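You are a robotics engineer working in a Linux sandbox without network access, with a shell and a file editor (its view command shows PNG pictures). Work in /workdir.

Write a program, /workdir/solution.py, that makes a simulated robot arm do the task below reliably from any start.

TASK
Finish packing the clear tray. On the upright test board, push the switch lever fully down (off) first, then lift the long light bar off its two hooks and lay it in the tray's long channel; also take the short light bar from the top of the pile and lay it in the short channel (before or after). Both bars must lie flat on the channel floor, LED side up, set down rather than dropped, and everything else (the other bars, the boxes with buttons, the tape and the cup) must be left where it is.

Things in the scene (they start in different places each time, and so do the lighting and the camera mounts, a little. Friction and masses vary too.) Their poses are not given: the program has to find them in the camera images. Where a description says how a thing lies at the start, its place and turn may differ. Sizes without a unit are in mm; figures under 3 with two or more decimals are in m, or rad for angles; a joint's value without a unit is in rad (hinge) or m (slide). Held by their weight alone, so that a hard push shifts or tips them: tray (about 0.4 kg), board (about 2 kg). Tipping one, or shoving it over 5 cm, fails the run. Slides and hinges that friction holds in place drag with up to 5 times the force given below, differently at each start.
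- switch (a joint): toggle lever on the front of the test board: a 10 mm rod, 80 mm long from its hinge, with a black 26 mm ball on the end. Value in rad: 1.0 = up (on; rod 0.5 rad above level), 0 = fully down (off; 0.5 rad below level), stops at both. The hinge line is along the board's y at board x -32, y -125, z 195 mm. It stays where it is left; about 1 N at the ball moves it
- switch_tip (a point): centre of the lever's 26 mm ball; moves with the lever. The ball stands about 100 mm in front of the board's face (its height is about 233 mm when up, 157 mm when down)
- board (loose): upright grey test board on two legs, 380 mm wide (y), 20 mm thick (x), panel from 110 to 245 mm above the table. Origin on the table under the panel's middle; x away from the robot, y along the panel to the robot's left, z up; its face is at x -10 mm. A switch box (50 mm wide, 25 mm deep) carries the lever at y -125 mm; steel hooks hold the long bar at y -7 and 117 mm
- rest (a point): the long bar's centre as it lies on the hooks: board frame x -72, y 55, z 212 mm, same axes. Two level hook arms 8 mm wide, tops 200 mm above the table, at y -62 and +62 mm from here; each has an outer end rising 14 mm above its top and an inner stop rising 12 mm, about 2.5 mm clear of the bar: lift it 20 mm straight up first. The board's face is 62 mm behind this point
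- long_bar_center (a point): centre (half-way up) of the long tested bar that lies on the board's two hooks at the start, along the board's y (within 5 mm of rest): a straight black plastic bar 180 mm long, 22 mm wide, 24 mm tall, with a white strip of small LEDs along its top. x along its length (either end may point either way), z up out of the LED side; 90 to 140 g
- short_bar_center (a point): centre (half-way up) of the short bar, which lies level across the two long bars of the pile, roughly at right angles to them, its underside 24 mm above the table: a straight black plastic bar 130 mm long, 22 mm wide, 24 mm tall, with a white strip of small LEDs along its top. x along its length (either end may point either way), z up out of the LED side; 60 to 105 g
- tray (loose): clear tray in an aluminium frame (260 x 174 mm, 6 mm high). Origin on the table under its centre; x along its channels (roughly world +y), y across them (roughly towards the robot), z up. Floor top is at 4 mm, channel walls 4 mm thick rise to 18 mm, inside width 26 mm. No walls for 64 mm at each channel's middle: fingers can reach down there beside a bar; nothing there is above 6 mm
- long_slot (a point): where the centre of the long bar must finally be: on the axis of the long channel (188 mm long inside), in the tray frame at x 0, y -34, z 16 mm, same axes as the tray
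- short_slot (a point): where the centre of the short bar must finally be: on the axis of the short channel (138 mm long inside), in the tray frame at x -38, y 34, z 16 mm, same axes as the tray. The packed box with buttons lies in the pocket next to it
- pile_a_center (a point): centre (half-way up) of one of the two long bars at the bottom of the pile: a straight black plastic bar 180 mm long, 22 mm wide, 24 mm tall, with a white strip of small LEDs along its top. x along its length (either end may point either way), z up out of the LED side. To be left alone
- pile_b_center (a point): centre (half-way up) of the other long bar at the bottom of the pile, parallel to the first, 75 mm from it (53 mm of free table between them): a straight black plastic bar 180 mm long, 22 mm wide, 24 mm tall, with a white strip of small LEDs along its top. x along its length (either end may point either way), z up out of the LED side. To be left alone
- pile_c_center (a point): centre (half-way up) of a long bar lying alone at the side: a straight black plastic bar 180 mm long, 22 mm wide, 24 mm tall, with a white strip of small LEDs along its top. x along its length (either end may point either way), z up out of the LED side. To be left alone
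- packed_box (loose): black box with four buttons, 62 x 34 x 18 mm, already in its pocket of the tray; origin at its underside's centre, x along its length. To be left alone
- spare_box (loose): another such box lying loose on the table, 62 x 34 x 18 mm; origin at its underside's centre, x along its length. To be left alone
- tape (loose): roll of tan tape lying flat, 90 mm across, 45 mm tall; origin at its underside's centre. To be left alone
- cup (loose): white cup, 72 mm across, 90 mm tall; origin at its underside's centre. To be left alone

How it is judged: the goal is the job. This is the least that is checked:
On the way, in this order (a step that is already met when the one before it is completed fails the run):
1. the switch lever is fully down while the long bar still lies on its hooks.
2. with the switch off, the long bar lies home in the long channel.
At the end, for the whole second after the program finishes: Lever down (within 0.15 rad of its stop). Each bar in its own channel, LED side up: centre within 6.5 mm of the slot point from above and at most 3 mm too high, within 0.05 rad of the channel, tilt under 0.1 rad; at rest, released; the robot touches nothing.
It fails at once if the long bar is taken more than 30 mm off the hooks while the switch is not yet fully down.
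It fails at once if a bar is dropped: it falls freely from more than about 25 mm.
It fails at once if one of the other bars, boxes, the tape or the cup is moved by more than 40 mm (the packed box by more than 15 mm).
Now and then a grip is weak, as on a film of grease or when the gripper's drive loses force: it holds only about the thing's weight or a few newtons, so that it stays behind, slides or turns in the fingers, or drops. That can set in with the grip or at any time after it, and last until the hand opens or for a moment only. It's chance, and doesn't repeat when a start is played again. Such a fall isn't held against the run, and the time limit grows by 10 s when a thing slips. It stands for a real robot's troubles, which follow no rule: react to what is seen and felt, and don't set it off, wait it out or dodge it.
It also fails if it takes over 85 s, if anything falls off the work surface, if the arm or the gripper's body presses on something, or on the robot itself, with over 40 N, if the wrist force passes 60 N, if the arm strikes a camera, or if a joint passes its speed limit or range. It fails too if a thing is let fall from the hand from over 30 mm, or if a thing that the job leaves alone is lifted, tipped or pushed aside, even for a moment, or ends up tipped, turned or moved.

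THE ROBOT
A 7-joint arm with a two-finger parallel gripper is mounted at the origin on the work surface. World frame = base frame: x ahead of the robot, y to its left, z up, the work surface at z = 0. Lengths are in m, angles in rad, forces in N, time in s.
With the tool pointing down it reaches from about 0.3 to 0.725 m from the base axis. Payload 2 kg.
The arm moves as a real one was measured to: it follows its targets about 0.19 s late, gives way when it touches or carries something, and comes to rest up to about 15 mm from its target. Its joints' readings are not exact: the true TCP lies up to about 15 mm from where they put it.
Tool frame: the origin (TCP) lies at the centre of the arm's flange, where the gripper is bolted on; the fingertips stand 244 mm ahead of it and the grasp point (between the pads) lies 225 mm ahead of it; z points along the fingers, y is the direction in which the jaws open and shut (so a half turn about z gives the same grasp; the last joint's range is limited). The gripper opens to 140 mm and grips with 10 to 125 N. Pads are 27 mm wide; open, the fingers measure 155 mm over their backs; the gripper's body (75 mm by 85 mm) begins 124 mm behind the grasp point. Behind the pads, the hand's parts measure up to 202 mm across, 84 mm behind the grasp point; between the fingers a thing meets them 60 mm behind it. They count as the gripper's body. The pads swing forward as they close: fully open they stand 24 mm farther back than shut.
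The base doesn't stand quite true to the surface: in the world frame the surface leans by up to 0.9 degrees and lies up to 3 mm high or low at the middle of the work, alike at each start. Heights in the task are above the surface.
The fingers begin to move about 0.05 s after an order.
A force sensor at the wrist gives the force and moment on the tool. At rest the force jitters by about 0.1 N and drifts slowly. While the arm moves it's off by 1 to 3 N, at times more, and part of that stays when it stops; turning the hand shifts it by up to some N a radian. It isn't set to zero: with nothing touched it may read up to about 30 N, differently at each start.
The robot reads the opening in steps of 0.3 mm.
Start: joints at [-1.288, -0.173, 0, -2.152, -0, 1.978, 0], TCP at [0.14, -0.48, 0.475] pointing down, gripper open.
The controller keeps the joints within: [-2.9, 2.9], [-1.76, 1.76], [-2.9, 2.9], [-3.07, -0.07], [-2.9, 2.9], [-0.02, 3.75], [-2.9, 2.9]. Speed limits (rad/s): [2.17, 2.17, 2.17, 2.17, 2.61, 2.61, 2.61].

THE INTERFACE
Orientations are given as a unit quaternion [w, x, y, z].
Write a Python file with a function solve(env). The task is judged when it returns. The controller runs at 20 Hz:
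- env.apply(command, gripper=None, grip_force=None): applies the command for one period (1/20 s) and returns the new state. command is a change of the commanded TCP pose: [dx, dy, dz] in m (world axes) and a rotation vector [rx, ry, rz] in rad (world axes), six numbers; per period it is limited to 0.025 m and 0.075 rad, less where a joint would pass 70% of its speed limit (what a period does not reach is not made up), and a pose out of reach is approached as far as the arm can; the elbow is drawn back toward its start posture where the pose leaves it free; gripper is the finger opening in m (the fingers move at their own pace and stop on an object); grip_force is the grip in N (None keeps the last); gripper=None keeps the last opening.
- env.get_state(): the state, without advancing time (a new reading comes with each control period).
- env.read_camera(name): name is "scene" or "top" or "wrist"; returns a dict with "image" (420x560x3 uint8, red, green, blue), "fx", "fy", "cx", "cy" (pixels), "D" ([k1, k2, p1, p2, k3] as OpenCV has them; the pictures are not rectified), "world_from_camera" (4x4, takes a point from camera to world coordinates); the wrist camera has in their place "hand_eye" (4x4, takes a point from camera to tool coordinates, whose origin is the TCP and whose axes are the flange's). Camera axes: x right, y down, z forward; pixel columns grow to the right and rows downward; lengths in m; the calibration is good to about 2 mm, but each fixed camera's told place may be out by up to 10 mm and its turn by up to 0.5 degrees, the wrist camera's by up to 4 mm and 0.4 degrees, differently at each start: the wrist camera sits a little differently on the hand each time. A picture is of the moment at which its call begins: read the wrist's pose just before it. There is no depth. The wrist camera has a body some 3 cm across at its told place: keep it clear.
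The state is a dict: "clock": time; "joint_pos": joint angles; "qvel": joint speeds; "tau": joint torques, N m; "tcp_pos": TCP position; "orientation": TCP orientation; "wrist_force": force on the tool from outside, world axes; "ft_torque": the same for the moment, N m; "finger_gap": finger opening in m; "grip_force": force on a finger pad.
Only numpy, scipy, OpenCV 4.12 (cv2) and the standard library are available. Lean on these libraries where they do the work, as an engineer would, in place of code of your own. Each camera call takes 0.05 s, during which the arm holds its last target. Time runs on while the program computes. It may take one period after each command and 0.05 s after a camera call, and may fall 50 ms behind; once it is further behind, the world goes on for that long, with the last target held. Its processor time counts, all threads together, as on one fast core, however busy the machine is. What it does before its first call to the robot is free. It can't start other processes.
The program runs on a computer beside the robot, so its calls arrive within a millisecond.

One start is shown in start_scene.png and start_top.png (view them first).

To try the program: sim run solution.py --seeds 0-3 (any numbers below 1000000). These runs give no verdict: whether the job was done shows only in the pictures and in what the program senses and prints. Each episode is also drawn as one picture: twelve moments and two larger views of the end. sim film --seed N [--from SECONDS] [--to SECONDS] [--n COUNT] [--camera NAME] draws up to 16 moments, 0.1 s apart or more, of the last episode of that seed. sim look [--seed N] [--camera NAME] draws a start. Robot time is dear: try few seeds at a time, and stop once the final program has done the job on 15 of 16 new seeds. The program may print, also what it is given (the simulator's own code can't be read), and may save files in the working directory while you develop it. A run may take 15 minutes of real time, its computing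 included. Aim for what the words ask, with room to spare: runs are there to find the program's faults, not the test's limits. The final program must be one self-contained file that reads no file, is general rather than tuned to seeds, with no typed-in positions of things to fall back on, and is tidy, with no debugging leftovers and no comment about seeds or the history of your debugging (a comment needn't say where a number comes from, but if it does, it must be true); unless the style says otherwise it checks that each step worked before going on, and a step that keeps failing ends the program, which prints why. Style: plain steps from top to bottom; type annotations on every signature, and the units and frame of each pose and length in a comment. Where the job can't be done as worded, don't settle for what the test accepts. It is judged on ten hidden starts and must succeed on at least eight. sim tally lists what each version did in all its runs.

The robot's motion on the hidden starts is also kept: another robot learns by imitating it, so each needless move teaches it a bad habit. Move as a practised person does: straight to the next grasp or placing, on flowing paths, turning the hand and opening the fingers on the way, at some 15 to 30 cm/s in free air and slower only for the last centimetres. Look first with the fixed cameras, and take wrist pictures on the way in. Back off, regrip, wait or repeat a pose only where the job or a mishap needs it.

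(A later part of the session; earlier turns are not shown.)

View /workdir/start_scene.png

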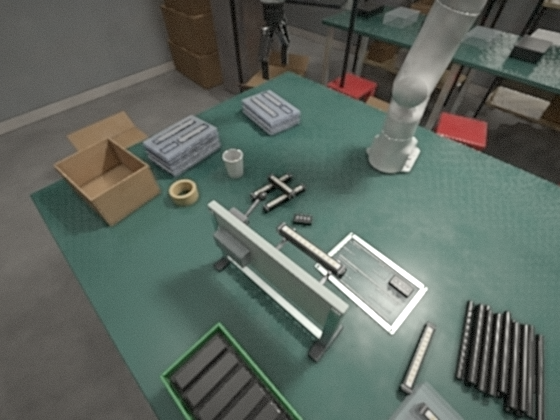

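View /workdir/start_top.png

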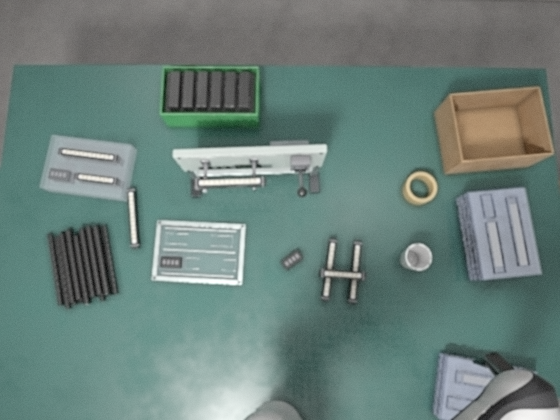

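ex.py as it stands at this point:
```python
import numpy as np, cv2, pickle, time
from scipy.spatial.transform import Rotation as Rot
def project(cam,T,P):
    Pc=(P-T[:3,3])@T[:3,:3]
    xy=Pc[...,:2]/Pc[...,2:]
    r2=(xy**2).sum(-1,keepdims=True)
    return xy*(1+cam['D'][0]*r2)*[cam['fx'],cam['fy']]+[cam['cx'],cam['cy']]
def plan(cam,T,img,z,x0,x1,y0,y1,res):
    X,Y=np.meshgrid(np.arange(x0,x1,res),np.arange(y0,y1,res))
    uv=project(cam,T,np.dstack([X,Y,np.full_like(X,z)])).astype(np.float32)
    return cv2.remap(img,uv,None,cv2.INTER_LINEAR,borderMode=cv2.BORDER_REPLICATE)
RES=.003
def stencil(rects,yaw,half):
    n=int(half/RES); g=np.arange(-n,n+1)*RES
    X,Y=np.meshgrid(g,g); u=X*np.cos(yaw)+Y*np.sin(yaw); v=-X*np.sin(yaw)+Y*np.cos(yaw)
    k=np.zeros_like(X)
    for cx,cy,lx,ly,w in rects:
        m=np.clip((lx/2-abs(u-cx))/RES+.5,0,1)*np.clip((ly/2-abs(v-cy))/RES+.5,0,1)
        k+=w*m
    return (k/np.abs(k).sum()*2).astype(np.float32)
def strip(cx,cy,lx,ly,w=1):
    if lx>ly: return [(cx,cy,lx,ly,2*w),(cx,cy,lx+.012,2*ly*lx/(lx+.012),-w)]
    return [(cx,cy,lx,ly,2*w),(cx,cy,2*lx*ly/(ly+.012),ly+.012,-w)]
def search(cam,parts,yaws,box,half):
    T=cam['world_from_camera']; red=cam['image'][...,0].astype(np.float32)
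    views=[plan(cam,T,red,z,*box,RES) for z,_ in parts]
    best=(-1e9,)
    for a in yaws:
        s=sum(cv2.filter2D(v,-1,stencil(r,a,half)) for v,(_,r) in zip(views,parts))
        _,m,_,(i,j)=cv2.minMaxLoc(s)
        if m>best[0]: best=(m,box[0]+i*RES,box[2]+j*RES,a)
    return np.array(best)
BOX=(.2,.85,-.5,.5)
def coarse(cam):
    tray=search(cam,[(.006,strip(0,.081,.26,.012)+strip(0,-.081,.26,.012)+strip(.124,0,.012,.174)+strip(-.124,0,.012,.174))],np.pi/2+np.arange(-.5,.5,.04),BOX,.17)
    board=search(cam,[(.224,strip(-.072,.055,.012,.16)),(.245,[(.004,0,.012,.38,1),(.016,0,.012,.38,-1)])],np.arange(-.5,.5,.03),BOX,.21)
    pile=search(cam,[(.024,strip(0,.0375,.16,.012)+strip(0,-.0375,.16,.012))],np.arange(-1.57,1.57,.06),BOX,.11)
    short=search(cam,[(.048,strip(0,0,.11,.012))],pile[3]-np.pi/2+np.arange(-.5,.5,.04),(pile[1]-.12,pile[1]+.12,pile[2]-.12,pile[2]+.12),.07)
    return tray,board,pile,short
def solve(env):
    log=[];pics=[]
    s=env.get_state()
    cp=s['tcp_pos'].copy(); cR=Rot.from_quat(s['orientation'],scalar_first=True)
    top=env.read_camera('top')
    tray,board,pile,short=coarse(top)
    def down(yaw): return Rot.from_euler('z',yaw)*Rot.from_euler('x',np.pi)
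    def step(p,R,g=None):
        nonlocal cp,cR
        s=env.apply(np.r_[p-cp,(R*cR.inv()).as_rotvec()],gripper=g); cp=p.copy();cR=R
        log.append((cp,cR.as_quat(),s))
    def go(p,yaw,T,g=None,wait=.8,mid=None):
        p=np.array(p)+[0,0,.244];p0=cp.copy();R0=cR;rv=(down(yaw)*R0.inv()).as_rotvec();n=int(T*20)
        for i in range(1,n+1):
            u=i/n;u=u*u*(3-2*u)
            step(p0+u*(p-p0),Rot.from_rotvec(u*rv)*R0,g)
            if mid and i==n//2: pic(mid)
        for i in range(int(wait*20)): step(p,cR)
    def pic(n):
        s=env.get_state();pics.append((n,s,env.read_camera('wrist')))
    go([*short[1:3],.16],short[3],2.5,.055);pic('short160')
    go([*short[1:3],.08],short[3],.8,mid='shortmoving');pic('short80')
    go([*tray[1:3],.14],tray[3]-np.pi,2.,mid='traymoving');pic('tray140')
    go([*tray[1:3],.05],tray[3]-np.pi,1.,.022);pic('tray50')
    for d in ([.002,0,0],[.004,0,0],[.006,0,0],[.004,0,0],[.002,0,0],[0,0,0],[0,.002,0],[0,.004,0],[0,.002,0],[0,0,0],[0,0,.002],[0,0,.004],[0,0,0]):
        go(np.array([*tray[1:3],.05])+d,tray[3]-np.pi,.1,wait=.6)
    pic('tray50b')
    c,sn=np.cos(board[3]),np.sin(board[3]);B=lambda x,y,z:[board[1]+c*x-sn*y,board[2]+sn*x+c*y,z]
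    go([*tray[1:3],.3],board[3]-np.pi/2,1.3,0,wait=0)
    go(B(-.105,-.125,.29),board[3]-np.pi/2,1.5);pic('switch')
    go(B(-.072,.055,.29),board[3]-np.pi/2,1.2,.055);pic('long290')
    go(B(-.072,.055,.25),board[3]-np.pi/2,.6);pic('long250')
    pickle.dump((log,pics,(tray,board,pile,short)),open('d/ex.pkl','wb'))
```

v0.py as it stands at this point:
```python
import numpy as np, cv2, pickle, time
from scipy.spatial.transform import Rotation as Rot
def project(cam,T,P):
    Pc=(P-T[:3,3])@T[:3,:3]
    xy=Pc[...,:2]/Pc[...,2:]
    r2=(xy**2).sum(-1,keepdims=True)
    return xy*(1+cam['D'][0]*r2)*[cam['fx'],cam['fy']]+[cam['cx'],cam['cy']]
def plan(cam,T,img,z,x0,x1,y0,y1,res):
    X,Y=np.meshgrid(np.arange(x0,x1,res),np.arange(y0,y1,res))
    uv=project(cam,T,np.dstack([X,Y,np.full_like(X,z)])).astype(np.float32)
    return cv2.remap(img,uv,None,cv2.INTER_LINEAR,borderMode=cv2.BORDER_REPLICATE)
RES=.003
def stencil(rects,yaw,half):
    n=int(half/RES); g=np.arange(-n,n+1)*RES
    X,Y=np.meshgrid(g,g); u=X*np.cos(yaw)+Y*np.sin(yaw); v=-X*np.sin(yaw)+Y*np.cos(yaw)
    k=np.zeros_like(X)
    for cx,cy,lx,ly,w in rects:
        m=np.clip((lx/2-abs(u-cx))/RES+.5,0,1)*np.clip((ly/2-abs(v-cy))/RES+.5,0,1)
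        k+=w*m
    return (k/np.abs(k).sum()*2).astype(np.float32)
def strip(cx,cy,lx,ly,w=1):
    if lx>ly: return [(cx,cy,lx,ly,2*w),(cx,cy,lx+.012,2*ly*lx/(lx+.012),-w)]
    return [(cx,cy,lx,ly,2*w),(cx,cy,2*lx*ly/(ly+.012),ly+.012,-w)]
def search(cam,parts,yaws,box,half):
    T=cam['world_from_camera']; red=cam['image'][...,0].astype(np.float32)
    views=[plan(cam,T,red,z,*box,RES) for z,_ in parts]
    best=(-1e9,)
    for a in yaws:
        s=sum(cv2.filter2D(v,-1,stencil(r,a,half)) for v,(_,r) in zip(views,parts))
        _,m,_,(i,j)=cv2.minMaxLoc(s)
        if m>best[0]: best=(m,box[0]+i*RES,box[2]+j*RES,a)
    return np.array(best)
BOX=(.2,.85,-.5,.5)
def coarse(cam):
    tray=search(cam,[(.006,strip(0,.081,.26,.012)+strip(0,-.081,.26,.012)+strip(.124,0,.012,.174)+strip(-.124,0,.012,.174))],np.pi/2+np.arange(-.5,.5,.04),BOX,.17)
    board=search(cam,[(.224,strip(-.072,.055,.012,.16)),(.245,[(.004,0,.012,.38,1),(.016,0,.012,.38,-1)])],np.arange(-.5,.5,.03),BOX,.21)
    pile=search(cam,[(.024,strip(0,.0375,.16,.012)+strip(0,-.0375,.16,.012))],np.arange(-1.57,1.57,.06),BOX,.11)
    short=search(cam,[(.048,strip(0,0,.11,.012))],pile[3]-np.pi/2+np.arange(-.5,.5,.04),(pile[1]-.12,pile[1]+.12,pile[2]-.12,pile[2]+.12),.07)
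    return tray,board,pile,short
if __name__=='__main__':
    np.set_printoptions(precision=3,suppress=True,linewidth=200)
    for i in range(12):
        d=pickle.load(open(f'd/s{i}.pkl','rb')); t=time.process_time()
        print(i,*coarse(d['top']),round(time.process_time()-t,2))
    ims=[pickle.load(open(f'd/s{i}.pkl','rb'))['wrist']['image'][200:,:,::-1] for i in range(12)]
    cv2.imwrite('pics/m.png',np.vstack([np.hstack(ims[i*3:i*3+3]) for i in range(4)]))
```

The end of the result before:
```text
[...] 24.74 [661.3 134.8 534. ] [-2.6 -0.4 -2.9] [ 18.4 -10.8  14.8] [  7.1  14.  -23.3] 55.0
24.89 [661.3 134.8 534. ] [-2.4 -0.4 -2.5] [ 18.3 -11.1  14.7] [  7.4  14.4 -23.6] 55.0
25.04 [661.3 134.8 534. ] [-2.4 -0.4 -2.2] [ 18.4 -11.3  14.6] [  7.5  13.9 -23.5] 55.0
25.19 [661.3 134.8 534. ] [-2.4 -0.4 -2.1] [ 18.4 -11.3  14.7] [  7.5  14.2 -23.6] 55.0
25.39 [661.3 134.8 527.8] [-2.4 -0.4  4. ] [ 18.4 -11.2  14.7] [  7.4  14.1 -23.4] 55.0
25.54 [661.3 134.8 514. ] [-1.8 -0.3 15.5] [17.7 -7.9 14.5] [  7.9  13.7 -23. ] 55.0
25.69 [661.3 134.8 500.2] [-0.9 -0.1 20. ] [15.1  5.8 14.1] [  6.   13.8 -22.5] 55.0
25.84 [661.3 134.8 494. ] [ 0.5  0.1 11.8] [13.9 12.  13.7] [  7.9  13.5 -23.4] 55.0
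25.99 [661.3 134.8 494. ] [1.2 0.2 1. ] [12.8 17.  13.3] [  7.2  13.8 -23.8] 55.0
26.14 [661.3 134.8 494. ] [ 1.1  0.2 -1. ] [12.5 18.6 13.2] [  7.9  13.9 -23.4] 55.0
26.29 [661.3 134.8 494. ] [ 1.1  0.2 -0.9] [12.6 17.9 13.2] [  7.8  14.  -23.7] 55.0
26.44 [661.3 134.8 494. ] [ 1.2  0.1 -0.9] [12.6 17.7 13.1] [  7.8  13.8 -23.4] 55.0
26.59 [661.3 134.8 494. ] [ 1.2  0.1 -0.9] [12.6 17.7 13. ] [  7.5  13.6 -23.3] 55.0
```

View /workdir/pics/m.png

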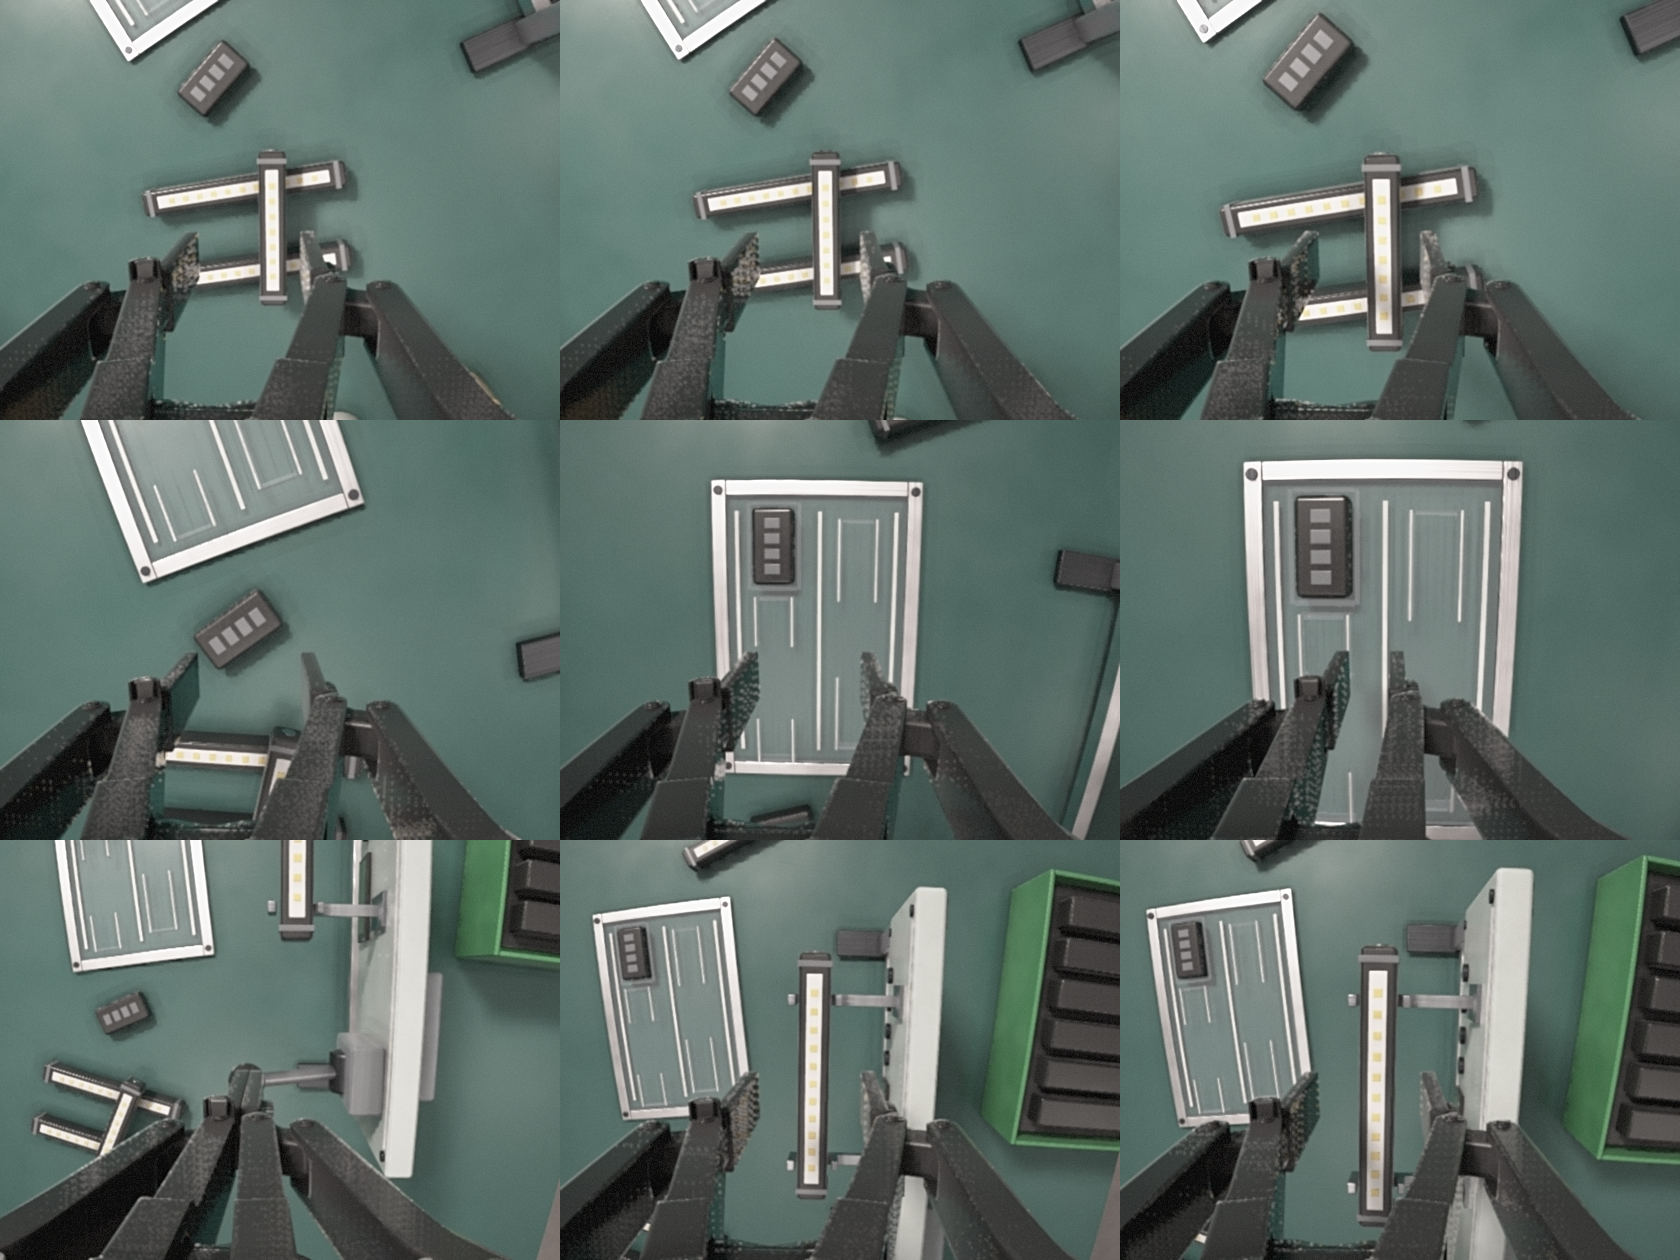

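```bash
cd /workdir; cat > model.py <<'E'
import numpy as np, pickle
from scipy.spatial.transform import Rotation as Rot
A=[0,0,0,.0825,-.0825,0,.088];Dd=[.333,0,.316,0,.384,0,0];AL=np.array([0,-1,1,1,-1,1,1])*np.pi/2
MS=[4.97,.647,3.229,3.588,1.226,1.667,.736+1.1]
COM=np.array([(0.003875,0.002081,-0.04762),(-0.003141,-0.02872,0.003495),(0.027518,0.039252,-0.066502),(-0.05317,0.104419,0.027454),(-0.011953,0.041065,-0.038437),(0.060149,-0.014117,-0.010517),(0.004,-0.002,0.13)])
IN=[.02,.015,.025,.025,.02,.004,.008]
def frames(q):
    T=np.eye(4);F=[]
    for a,d,al,t in zip(A,Dd,AL,q):
        ca,sa,c,s=np.cos(al),np.sin(al),np.cos(t),np.sin(t)
        T=T@np.array([[c,-s,0,a],[s*ca,c*ca,-sa,-d*sa],[s*sa,c*sa,ca,d*ca],[0,0,0,1]]);F.append(T)
    E=T.copy();E[:3,3]+=.107*T[:3,2]
    return np.array(F),E
def jac(q):
    F,E=frames(q);z=F[:,:3,2]
    return np.vstack([np.cross(z,E[:3,3]-F[:,:3,3]).T,z.T]),E
def mass(q):
    F,E=frames(q);z=F[:,:3,2];M=np.zeros((7,7))
    for i in range(7):
        c=F[i,:3,:3]@COM[i]+F[i,:3,3];Jv=np.cross(z,c-F[:,:3,3]).T;Jw=z.T.copy();Jv[:,i+1:]=0;Jw[:,i+1:]=0
        M+=MS[i]*Jv.T@Jv+IN[i]*Jw.T@Jw
    return M
Q0=np.array([-1.288,-.173,0,-2.152,0,1.978,0])
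def ik(q,p,R,null=.1):
    for k in range(3):
        J,E=jac(q);e=np.r_[p-E[:3,3],Rot.from_matrix(R@E[:3,:3].T).as_rotvec()];P=np.linalg.pinv(J)
        q=q+P@e+(np.eye(7)-P@J)@(Q0-q)*(null if k==0 else 0)
    return q
KQ=np.array([40,30,50,25,35,25,10.]);DQ=np.array([4,6,5,5,3,2,1.]);KX=np.array([750]*3+[15]*3);DX=np.array([37]*3+[2]*3)
class Sim:
    def __init__(s,q,par): s.q=q.copy();s.v=np.zeros(7);s.h=[q.copy()]*60;s.par=par;s.f=np.zeros(7)
    def step(s,qc):
        p=s.par;fr=np.abs(p[:7]);J,_=jac(s.q);K=(np.diag(KQ)+J.T@(KX[:,None]*J)*p[11])*p[7];D=(np.diag(DQ)+J.T@(DX[:,None]*J)*p[11])*p[8]
        M=mass(s.q)+np.eye(7)*abs(p[10]);dt=.01;W=np.linalg.inv(M+dt*D)
        q0=s.h[-1]
        for k in range(5):
            s.h.append(q0+(qc-q0)*(k+1)/5);d=abs(p[9])/dt;i=int(d);t=s.h[-1-i]*(1-d+i)+s.h[-2-i]*(d-i)
            v=W@(M@s.v+dt*(K@(t-s.q)+s.f))
            for it in range(4):
                for j in range(7):
                    n=min(max(s.f[j]-v[j]/(W[j,j]*dt),-fr[j]),fr[j]);v+=W[:,j]*dt*(n-s.f[j]);s.f[j]=n
            s.v=v;s.q=s.q+dt*v
        return s.q
if __name__=='__main__':
    from scipy.optimize import least_squares
    np.set_printoptions(precision=3,suppress=True,linewidth=200)
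    log,_,_=pickle.load(open('d/ex.pkl','rb'))
    s=log[200][2];E=frames(s['joint_pos'])[1];print(E[:3,3]-s['tcp_pos'],(Rot.from_matrix(E[:3,:3]).inv()*Rot.from_quat(s['orientation'],scalar_first=True)).as_rotvec())
    print(np.array([l[2]['joint_pos'] for l in log[::40]]))
    qc=[];q=Q0
    for p,o,s in log:
        qc.append(ik(s['joint_pos'],p,Rot.from_quat(o).as_matrix(),0))
    def run(par):
        S=Sim(log[0][2]['joint_pos'],par);r=[];t=log[0][2]['clock']-.05
        for k,(c,(p,o,s)) in enumerate(zip(qc,log)):
            if s['clock']-t>.075: S.step(qc[k-1])
            t=s['clock'];e=jac(S.q)[0]@(S.step(c)-s['joint_pos']);r.append(e*[1,1,1,.25,.25,.25])
        return np.ravel(r)*1e3
    x=np.array([.5,1,.5,1,.4,.4,.2,1,1,.03,.1,1]);print(run(x).std())
    r=least_squares(run,x,diff_step=.03,max_nfev=12,x_scale=x);print(r.x,r.fun.reshape(-1,6).std(0));np.save('d/par.npy',r.x)
E
time OMP_NUM_THREADS=1 python3 model.py
python3 - <<'E'
import pickle,cv2,numpy as np
from v0 import *
log,pics,(tray,board,pile,short)=pickle.load(open('d/ex.pkl','rb'))
P={n:(s,c) for n,s,c in pics}
def T(s,c):
    M=np.eye(4);M[:3,:3]=Rot.from_quat(s['orientation'],scalar_first=True).as_matrix();M[:3,3]=s['tcp_pos'];return M@c['hand_eye']
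z=lambda n,a,b,c,d,f:cv2.resize(P[n][1]['image'][a:b,c:d,::-1],None,fx=f,fy=f,interpolation=cv2.INTER_CUBIC)
cv2.imwrite('pics/z.png',z('tray50',20,300,100,420,4))
cv2.imwrite('pics/z2.png',np.hstack([z('long250',90,400,160,340,4),z('short80',90,400,160,340,4)]))
E
```

View /workdir/pics/z.png

View /workdir/pics/z2.png

```text
[-0.  0. -0.] [-0. -0. -0.]
[[-1.288 -0.174  0.    -2.151  0.     1.979 -0.   ]
 [-0.923 -0.24   0.429 -2.35   0.099  2.123  1.271]
 [-0.626 -0.011  0.279 -2.321  0.024  2.301  1.589]
 [-0.289 -0.083  0.273 -2.394  0.025  2.321  1.627]
 [ 0.071 -0.094  0.242 -2.324  0.036  2.242  1.67 ]
 [ 0.191  0.065  0.123 -2.378  0.007  2.427  1.693]
 [ 0.248  0.065  0.066 -2.375  0.007  2.428  1.693]
 [ 0.278  0.065  0.041 -2.375  0.007  2.428  1.693]
 [ 0.293  0.065  0.025 -2.375  0.007  2.428  1.697]
 [ 0.297  0.065  0.019 -2.375  0.007  2.428  1.697]
 [ 0.299 -0.205  0.016 -2.021  0.007  1.833  1.798]
 [ 0.047  0.254 -0.136 -1.483  0.019  1.751  1.418]
 [ 0.192  0.374  0.009 -1.305  0.013  1.694  1.685]]
5.171618474677701
[1.711 1.193 0.759 1.677 1.442 1.148 0.527 1.934 1.592 0.124 0.    0.388] [1.12  0.665 0.935 0.542 0.843 0.805]

real	0m41.589s
user	0m41.477s
sys	0m0.064s
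```

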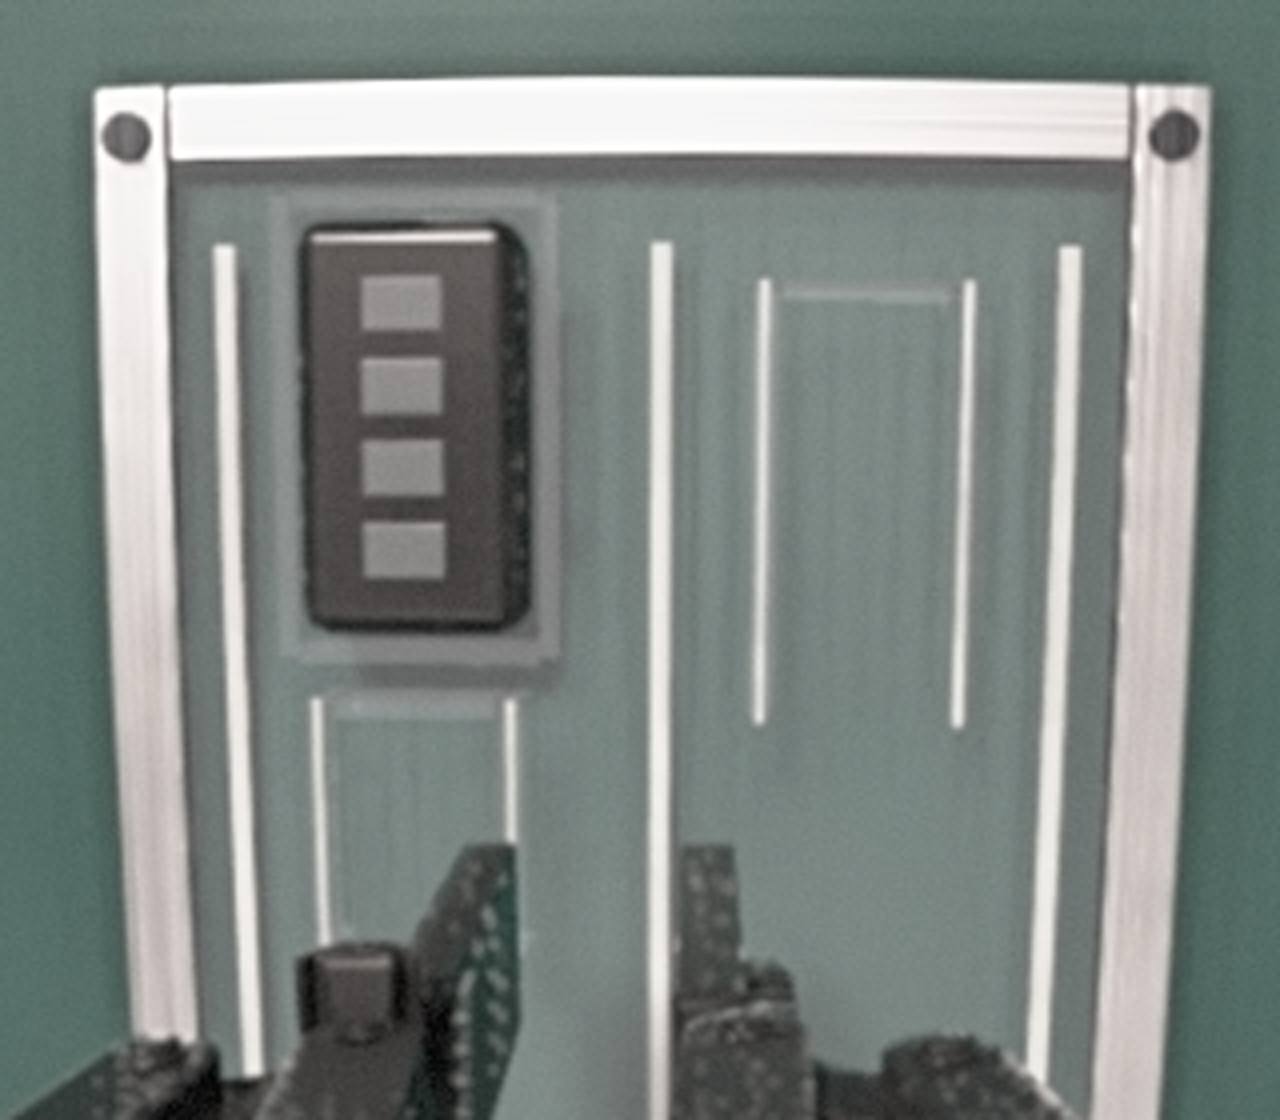

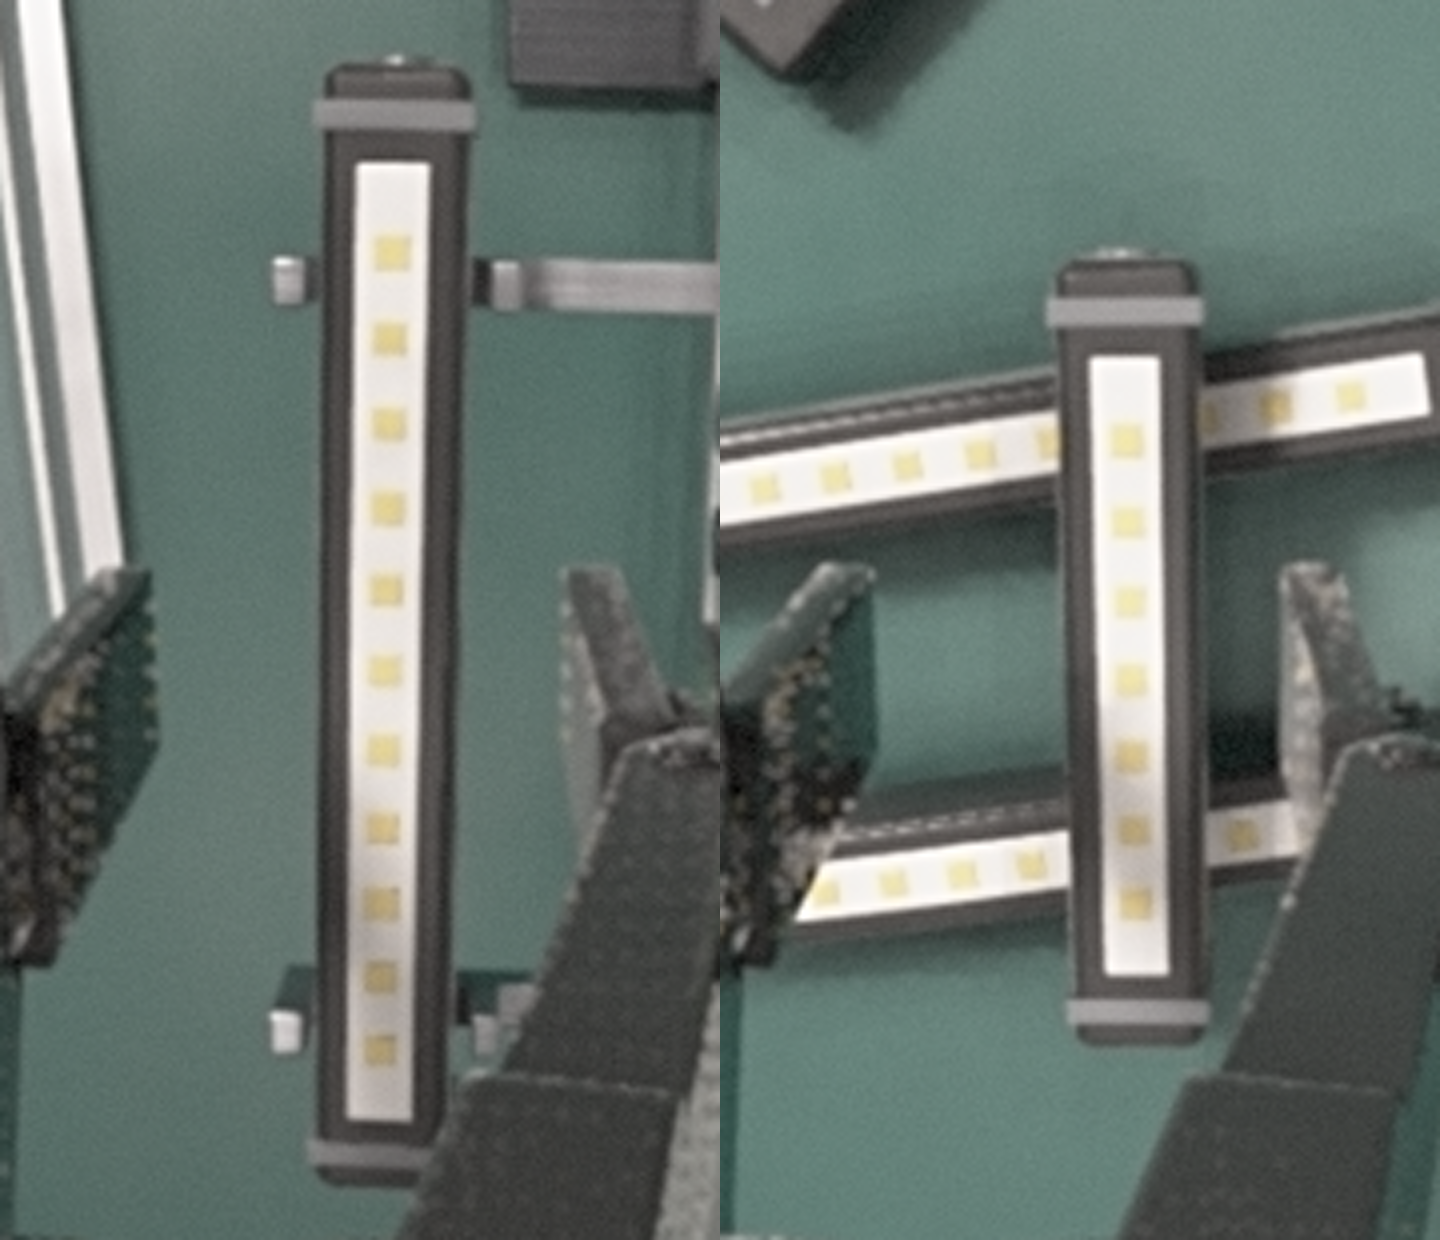

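```bash
cd /workdir; cat > vis.py <<'E'
import numpy as np, cv2, pickle
from scipy.spatial.transform import Rotation
from scipy.ndimage import gaussian_filter1d
def pose(p,rv=(0,0,0)):
    T=np.eye(4);T[:3,:3]=Rotation.from_rotvec(rv).as_matrix();T[:3,3]=p;return T
def tf(T,P): return P@T[:3,:3].T+T[:3,3]
class View:
    def __init__(s,shot,T):
        s.shot=shot;s.pose=T;s.inv=np.linalg.inv(T);s.grey=shot['image'].min(2).astype(np.float32)
    def px(s,P):
        c=s.shot;Pc=tf(s.inv,P);xy=Pc[...,:2]/Pc[...,2:];r2=(xy**2).sum(-1,keepdims=True)
        return xy*(1+c['D'][0]*r2)*[c['fx'],c['fy']]+[c['cx'],c['cy']]
    def at(s,uv,img=None): return cv2.remap(s.grey if img is None else img,uv.astype(np.float32),None,cv2.INTER_CUBIC)
def edge(a,b,n,step=.005):
    a,b=np.array(a,float),np.array(b,float);k=max(1,round(np.linalg.norm(b-a)/step));u=(np.arange(k)[:,None]+.5)/k
    return np.hstack([a+u*(b-a),np.tile((b-a)/np.linalg.norm(b-a),(k,1)),np.tile(n,(k,1))])
def rect(cx,cy,z,lx,ly,sg=1,step=.005):
    x0,x1,y0,y1=cx-lx/2,cx+lx/2,cy-ly/2,cy+ly/2
    return np.vstack([edge((x0,y0,z),(x1,y0,z),(0,sg,0),step),edge((x0,y1,z),(x1,y1,z),(0,-sg,0),step),edge((x0,y0,z),(x0,y1,z),(sg,0,0),step),edge((x1,y0,z),(x1,y1,z),(-sg,0,0),step)])
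def fit(v,E,T,sig,radii=(14,7,3,3)):
    x=np.zeros(6);sig=np.array(sig)
    for R in radii:
        M=T@pose(x[:3],x[3:]);uv=v.px(tf(M,E[:,:3]));t=v.px(tf(M,E[:,:3]+1e-4*E[:,3:6]))-uv;b=v.px(tf(M,E[:,:3]+1e-4*E[:,6:]))-uv
        n=t[:,::-1]*[1,-1];n*=(np.sign((n*b).sum(1))/np.linalg.norm(n,axis=1))[:,None]
        o=np.arange(-R-2,R+2.1,.5);g=gaussian_filter1d(v.at(uv[:,None]+o[:,None]*n[:,None]),1.5,axis=1,order=1)*2
        k=g[:,4:-4].argmax(1)+4;i=np.arange(len(k));a,m,c=g[i,k-1],g[i,k],g[i,k+1]
        ok=(m>6)&(m>a)&(m>c)&(uv>4).all(1)&(uv<[555,415]).all(1);d=o[k]+.25*(a-c)/np.minimum(a-2*m+c,-1e-6)
        J=np.array([((v.px(tf(T@pose((x+h)[:3],(x+h)[3:]),E[:,:3]))-uv)*n).sum(1)/1e-5 for h in np.eye(6)*1e-5]).T[ok];d=d[ok];dx=np.zeros(6)
        for sc in np.geomspace(R,max(.4,R/6),6):
            w=1/(1+((d-J@dx)/sc)**2)**2
            dx=np.linalg.solve(J.T@(w[:,None]*J)+np.diag(sig**-2.),J.T@(w*d)-x/sig**2)
        x+=dx
    r=d-J@dx
    return T@pose(x[:3],x[3:]),(abs(r)<1).sum()/len(E),np.median(abs(r))
def wview(s,c):
    M=np.eye(4);M[:3,:3]=Rotation.from_quat(s['orientation'],scalar_first=True).as_matrix();M[:3,3]=s['tcp_pos'];return View(c,M@c['hand_eye'])
def show(T): return np.r_[T[:3,3]*1e3,Rotation.from_matrix(T[:3,:3]).as_euler('xyz')*1e3].round(1)
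def prof(v,T,a,b,across):
    a,b=np.array(a),np.array(b);u=np.arange(0,np.linalg.norm(b-a),.0001);d=(b-a)/np.linalg.norm(b-a)
    P=a+u[None,:,None]*d+np.linspace(-1,1,9)[:,None,None]*np.array(across)
    g=gaussian_filter1d(v.at(v.px(tf(T,P))).mean(0),4,order=1)
    from scipy.signal import find_peaks
    return ' '.join(f"{(a@d+u[k])*1e3:.1f}{'+' if g[k]>0 else '-'}" for k in find_peaks(abs(g),height=1.2)[0])
if __name__=='__main__':
    np.set_printoptions(suppress=True,linewidth=200)
    log,pics,(tray,board,pile,short)=pickle.load(open('d/ex.pkl','rb'));V={n:wview(s,c) for n,s,c in pics}
    for n in ('tray140','tray50','tray50b','long290','traymoving'):
        T,q,r=fit(V[n],rect(0,0,.006,.26,.174),pose([*tray[1:3],0],[0,0,tray[3]]),[.02,.02,.02,.03,.03,.05],(16,8,3,3));print(n,show(T),q,r)
        if n in('tray140','tray50','long290'):
          for z in(.006,.018):
            print(z,'y@x=.06',prof(V[n],T,(.06,-.095,z),(.06,.095,z),(.005,0,0)))
            print(z,'y@x=.015',prof(V[n],T,(.015,-.095,z),(.015,.095,z),(.005,0,0)))
          for y,z in((0,.006),(-.048,.018),(-.049,.018),(-.02,.018),(.02,.018)):print(y,z,'x',prof(V[n],T,(-.14,y,z),(.14,y,z),(0,.0005,0)))
    for n,L,T0 in(('short160',.106,pose([*short[1:3],.036],[0,0,short[3]])),('shortmoving',.106,pose([*short[1:3],.036],[0,0,short[3]])),('short80',.106,pose([*short[1:3],.036],[0,0,short[3]])),('long290',.156,pose([.6613,.1348,.212],[0,0,board[3]-np.pi/2])),('long250',.156,pose([.6613,.1348,.212],[0,0,board[3]-np.pi/2]))):
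        T,q,r=fit(V[n],rect(0,0,.012,L,.011,1,.003),T0,[.02,.02,.02,.001,.01,.05],(25,12,6,3,3));print(n,show(T),q,r)
        print(prof(V[n],T,(-.1,0,.012),(.1,0,.012),(0,.001,0)));print(prof(V[n],T,(0,-.02,.012),(0,.02,.012),(.001,0,0)))
E
python3 vis.py
```

```text
tray140 [ 476.   147.2    1.1  -13.2   17.1 1745.9] 0.7931034482758621 0.0986306471346246
0.006 y@x=.06 -86.9+ -75.5- -67.7+ -64.3- -51.3+ -49.1- -20.1+ -17.8- -4.6+ -1.3- 17.6- 30.4+ 43.4- 53.3+ 64.4+ 67.7- 75.7+ 87.0-
0.006 y@x=.015 -87.0+ -75.5- -67.7+ -64.2- -4.6+ -1.3- 19.3+ 21.5- 50.7+ 52.7- 64.4+ 67.8- 75.5+ 86.8-
0.018 y@x=.06 -84.6+ -73.5- -66.0+ -62.6- -50.1+ -48.0- -20.0+ -17.8- -5.0+ -1.8- 16.4- 28.8+ 41.4- 50.9+ 61.7+ 64.9- 72.6+ 83.5-
0.018 y@x=.015 -84.7+ -73.6- -66.0+ -62.5- -5.0+ -1.8- 18.1+ 20.3- 48.4+ 50.4- 61.7+ 64.9- 72.4+ 83.4-
0 0.006 x -130.2+ -120.6+ -118.2- -115.2- 114.2- 118.2+ 130.0-
-0.048 0.018 x -88.0- -20.7+ 31.4+ 98.0- 116.7+ 127.6-
-0.049 0.018 x -57.2- -46.9+ -16.6+ 31.4+ 98.0- 116.7+ 127.6-
-0.02 0.018 x -131.0+ -126.0- -123.4+ -113.9+ -112.2- -98.5+ -32.5- 31.7+ 98.0- 112.8- 116.5+ 128.0-
0.02 0.018 x -123.4+ -113.5+ -111.7- -70.5- -6.7+ 34.9- 39.9+ 43.7- 45.6- 103.4+ 106.0+ 111.5- 116.6+ 128.1-
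tray50 [ 475.1  149.     0.3   -8.7    9.7 1749.5] 0.5977011494252874 0.07487494023309943
0.006 y@x=.06 -87.0+ -75.6- -67.6+ -64.2- -51.3+ -49.4- -19.6+ -17.8- -4.4+ -1.1- 13.2+ 17.6- 31.5+ 44.7- 52.5- 54.4+ 58.8- 62.4- 64.6+ 67.8- 74.1- 75.7+ 78.5- 87.0-
0.006 y@x=.015 -87.1+ -75.6- -67.6+ -64.1- -4.3+ -1.2- 20.5+ 22.2- 52.1+ 53.9- 64.5+ 67.9- 75.8+ 87.0-
0.018 y@x=.06 -83.9+ -73.0- -65.4+ -62.2- -49.8+ -48.0- -19.5+ -17.8- -5.0+ -1.9- 11.8+ 16.0- 29.3+ 41.9- 49.4- 51.2+ 55.4- 58.8- 60.9+ 64.0- 69.9- 71.5+ 74.2- 82.3-
0.018 y@x=.015 -83.9+ -73.0- -65.4+ -62.0- -4.9+ -1.9- 18.7+ 20.4- 49.0+ 50.7- 60.8+ 64.0- 71.6+ 82.3-
0 0.006 x -132.1+ -88.8+ -86.5- -82.6+ -62.9+ 113.6- 118.5+ 130.1-
-0.048 0.018 x -122.0+ -110.9- -109.4+ -106.8- -99.4+ -77.9- -24.8- -23.1+ -17.9+ 31.6+ 98.4- 116.4+ 127.3-
-0.049 0.018 x -121.9+ -110.9- -109.4+ -99.6+ -80.3- -78.3- -28.6+ -24.9- -22.8+ -18.1+ 31.5+ 98.4- 116.4+ 127.3-
-0.02 0.018 x -122.5+ -75.4+ -22.3- -14.8+ -12.5- -10.4- -7.0+ 31.8+ 98.2- 116.4+ 127.4-
0.02 0.018 x -123.9+ -110.1+ -70.8- -23.8- -22.0- 5.7+ 12.3+ 34.9- 40.3+ 45.7- 106.0+ 108.7+ 111.5- 116.2+ 127.4-
tray50b [ 474.9  148.8    0.8  -15.7   14.3 1748.8] 0.6666666666666666 0.0812183515803161
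long290 [ 477.9  142.1   -0.   -21.5   18.6 1736.7] 0.8735632183908046 0.07343118504486607
0.006 y@x=.06 -90.3- -87.0+ -74.9- -68.1+ -64.4- -46.4+ -43.5- -15.5+ -12.6- -5.0+ -1.4- 15.4+ 19.2- 27.1+ 36.2+ 48.8- 57.3+ 60.7- 64.0+ 67.6- 75.3+ 87.0-
0.006 y@x=.015 -87.0+ -75.3- -68.0+ -64.3- -5.0+ -1.4- 23.6+ 26.3- 54.5+ 57.2- 63.8+ 67.4- 75.2+ 86.9-
0.018 y@x=.06 -93.1- -89.9+ -78.1- -71.4+ -67.9- -50.3+ -47.4- -20.2+ -17.3- -9.8+ -6.4- 9.9+ 13.7- 21.4+ 30.3+ 42.6- 50.9+ 54.2- 57.5+ 61.0- 68.5+ 79.9-
0.018 y@x=.015 -90.0+ -78.5- -71.4+ -67.8- -9.8+ -6.4- 18.0+ 20.7- 48.2+ 50.8- 57.3+ 60.8- 68.4+ 79.8-
0 0.006 x -130.3+ -117.8- 117.9+ 130.3-
-0.048 0.018 x -109.4+ -108.5+ -106.6+ -98.1+ -32.2- 32.0+ 98.0- 111.0- 115.3+ 127.6-
-0.049 0.018 x -108.5+ -106.9+ -98.0+ -32.1- 32.1+ 97.8- 111.5- 115.2+ 127.6-
-0.02 0.018 x -112.0+ -106.1+ -97.8+ -31.9- 31.8+ 97.5- 115.2+ 127.5- 129.7+
0.02 0.018 x -133.0+ -129.1- -126.6+ -114.5- -111.3+ -70.2- -6.2+ 35.2- 39.4+ 44.8- 105.6+ 108.1+ 111.0- 115.6+ 127.3-
traymoving [ 472.5  144.6   -1.6   -0.9    9.9 1748.5] 0.41379310344827586 0.04526663974772323
short160 [  472.   -186.7    23.3     0.      1.4 -1943.2] 1.0 0.1350218088274641
-69.7+ -68.0- -65.9+ -62.2+ -57.7- -52.9+ -41.7- -36.6+ -28.7- -23.8+ -15.6- -10.5+ -2.6- 2.8+ 10.5- 16.0+ 23.8- 28.6+ 37.1- 42.1+ 52.9- 57.5+ 61.7- 66.8+
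-10.4- -5.6+ -2.5- 2.9+ 5.7- 9.3-
shortmoving [  471.9  -186.3    23.7     0.      1.5 -1942.7] 1.0 0.12526609559697588
-68.1- -66.3+ -61.9+ -57.6- -52.9+ -41.7- -36.6+ -28.6- -23.8+ -15.2- -10.5+ -2.6- 3.0+ 10.8- 15.8+ 24.0- 28.8+ 37.2- 42.2+ 52.8- 57.3+ 61.8- 66.5+
-10.7- -5.6+ -2.6- 2.9+ 5.7- 9.5-
short80 [  472.1  -184.5    25.7     0.      0.4 -1940.3] 1.0 0.06843576390745566
-69.9+ -68.3- -66.6+ -62.2+ -58.0- -53.0+ -42.1- -36.7+ -28.6- -23.6+ -15.4- -10.3+ -2.5- 3.1+ 10.8- 16.4+ 23.9- 29.2+ 37.2- 42.7+ 53.0- 57.6+ 62.1- 66.4+
-10.7- -8.8+ -5.5+ -2.5- 2.8+ 5.5- 9.4- 12.7-
long290 [  661.6   124.7   207.5     0.      0.  -1514. ] 1.0 0.058231152644232176
-93.7+ -92.2- -87.1+ -82.8- -78.0+ -67.2- -62.1+ -54.3- -49.2+ -41.1- -36.4+ -28.4- -23.1+ -15.5- -10.5+ -2.5- 2.5+ 10.1- 15.8+ 23.5- 28.6+ 35.9- 41.8+ 48.8- 55.0+ 62.4- 67.7+ 78.0- 82.7+ 87.0- 91.2+
-10.3- -8.8+ -5.4+ -2.5- 3.0+ 5.5- 9.3- 11.1+
long250 [  661.1   125.3   208.3     0.     -1.9 -1512.6] 1.0 0.09260055789249932
-93.7+ -92.3- -91.0+ -89.8- -87.2+ -83.0- -78.1+ -67.2- -62.0+ -54.2- -49.5+ -41.4- -36.4+ -28.5- -23.2+ -15.5- -10.6+ -2.5- 2.4+ 10.3- 15.5+ 23.4- 28.6+ 36.1- 41.8+ 48.8- 54.7+ 62.2- 67.8+ 78.1- 82.5+ 87.0- 91.0+
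-10.1- -8.5+ -5.5+ -2.6- 2.7+ 5.5- 9.0- 11.4+
```

```bash
cd /workdir; cat > fing.py <<'E'
from vis import *
np.set_printoptions(suppress=True,linewidth=200)
def pads(g=.07,z=.22,t=.0075,w=.0135):
    E=[]
    for s in(1,-1):
        E+=[edge((-w,s*g,z),(w,s*g,z),(0,0,1),.002),edge((-w,s*(g+t),z-.035),(-w,s*(g+t),z),(0,s,0),.003),edge((w,s*g,z-.025),(w,s*g,z),(1,0,0),.003),edge((-w,s*g,z),(-w,s*(g+t),z),(-1,0,0),.002)]
    return np.vstack(E)
out=[];X=[]
for i in range(12):
    c=pickle.load(open(f'd/s{i}.pkl','rb'))['wrist'];v=View(c,c['hand_eye']);v.grey=c['image'][...,1].astype(np.float32)*3
    E=pads();T,q,r=fit(v,E,np.eye(4),[.004]*3+[1e-5]*3,(14,7,3,3));print(i,show(T),q,r);X.append(show(T))
    im=cv2.resize(c['image'][...,::-1],None,fx=3,fy=3,interpolation=cv2.INTER_CUBIC);im=cv2.convertScaleAbs(im,alpha=1.7)
    for p in v.px(tf(T,E[:,:3])): cv2.circle(im,tuple(((p+.5)*3-.5).round().astype(int).tolist()),1,(0,0,255),-1)
    out.append(np.hstack([im[660:1020,90:360],im[660:1020,1110:1380]]))
print(np.mean(X,0),np.std(X,0))
cv2.imwrite('pics/m.png',np.vstack([np.hstack(out[i*3:i*3+3]) for i in range(4)]))
E
python3 fing.py
```

View /workdir/pics/m.png

```text
0 [ 2.6 -0.5 -1.9  0.   0.   0. ] 0.5526315789473685 0.7337747924779923
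1 [ 2.3  2.8 -1.5 -0.   0.  -0. ] 0.6447368421052632 0.28749923236981545
2 [ 3.3 -0.6 -0.2  0.   0.   0. ] 0.5657894736842105 0.3841601537602692
3 [ 1.4  0.3 -2.7  0.   0.   0. ] 0.5921052631578947 0.28847084079803864
4 [-0.8 -0.   1.6 -0.  -0.  -0. ] 0.5263157894736842 0.42426861917896697
5 [-3.  -0.8  0.3  0.  -0.   0. ] 0.5263157894736842 0.7019696008880146
6 [ 1.1 -1.1 -4.  -0.   0.  -0. ] 0.6578947368421053 0.22778281764579167
7 [ 1.1  1.2 -2.1  0.   0.   0. ] 0.5657894736842105 0.588999955583142
8 [ 0.4  1.2 -1.6  0.   0.   0. ] 0.6052631578947368 0.41465950185818473
9 [-0.4 -1.6 -1.8 -0.  -0.  -0. ] 0.5394736842105263 0.5052336682116475
10 [ 2.7  2.8  1.2 -0.   0.  -0. ] 0.631578947368421 0.30438787655064387
11 [ 3.3 -1.5  0.5  0.   0.   0. ] 0.6052631578947368 0.4231300637345211
[ 1.16666667  0.18333333 -1.01666667  0.          0.          0.        ] [1.80570085 1.45821428 1.61597924 0.         0.         0.        ]
```

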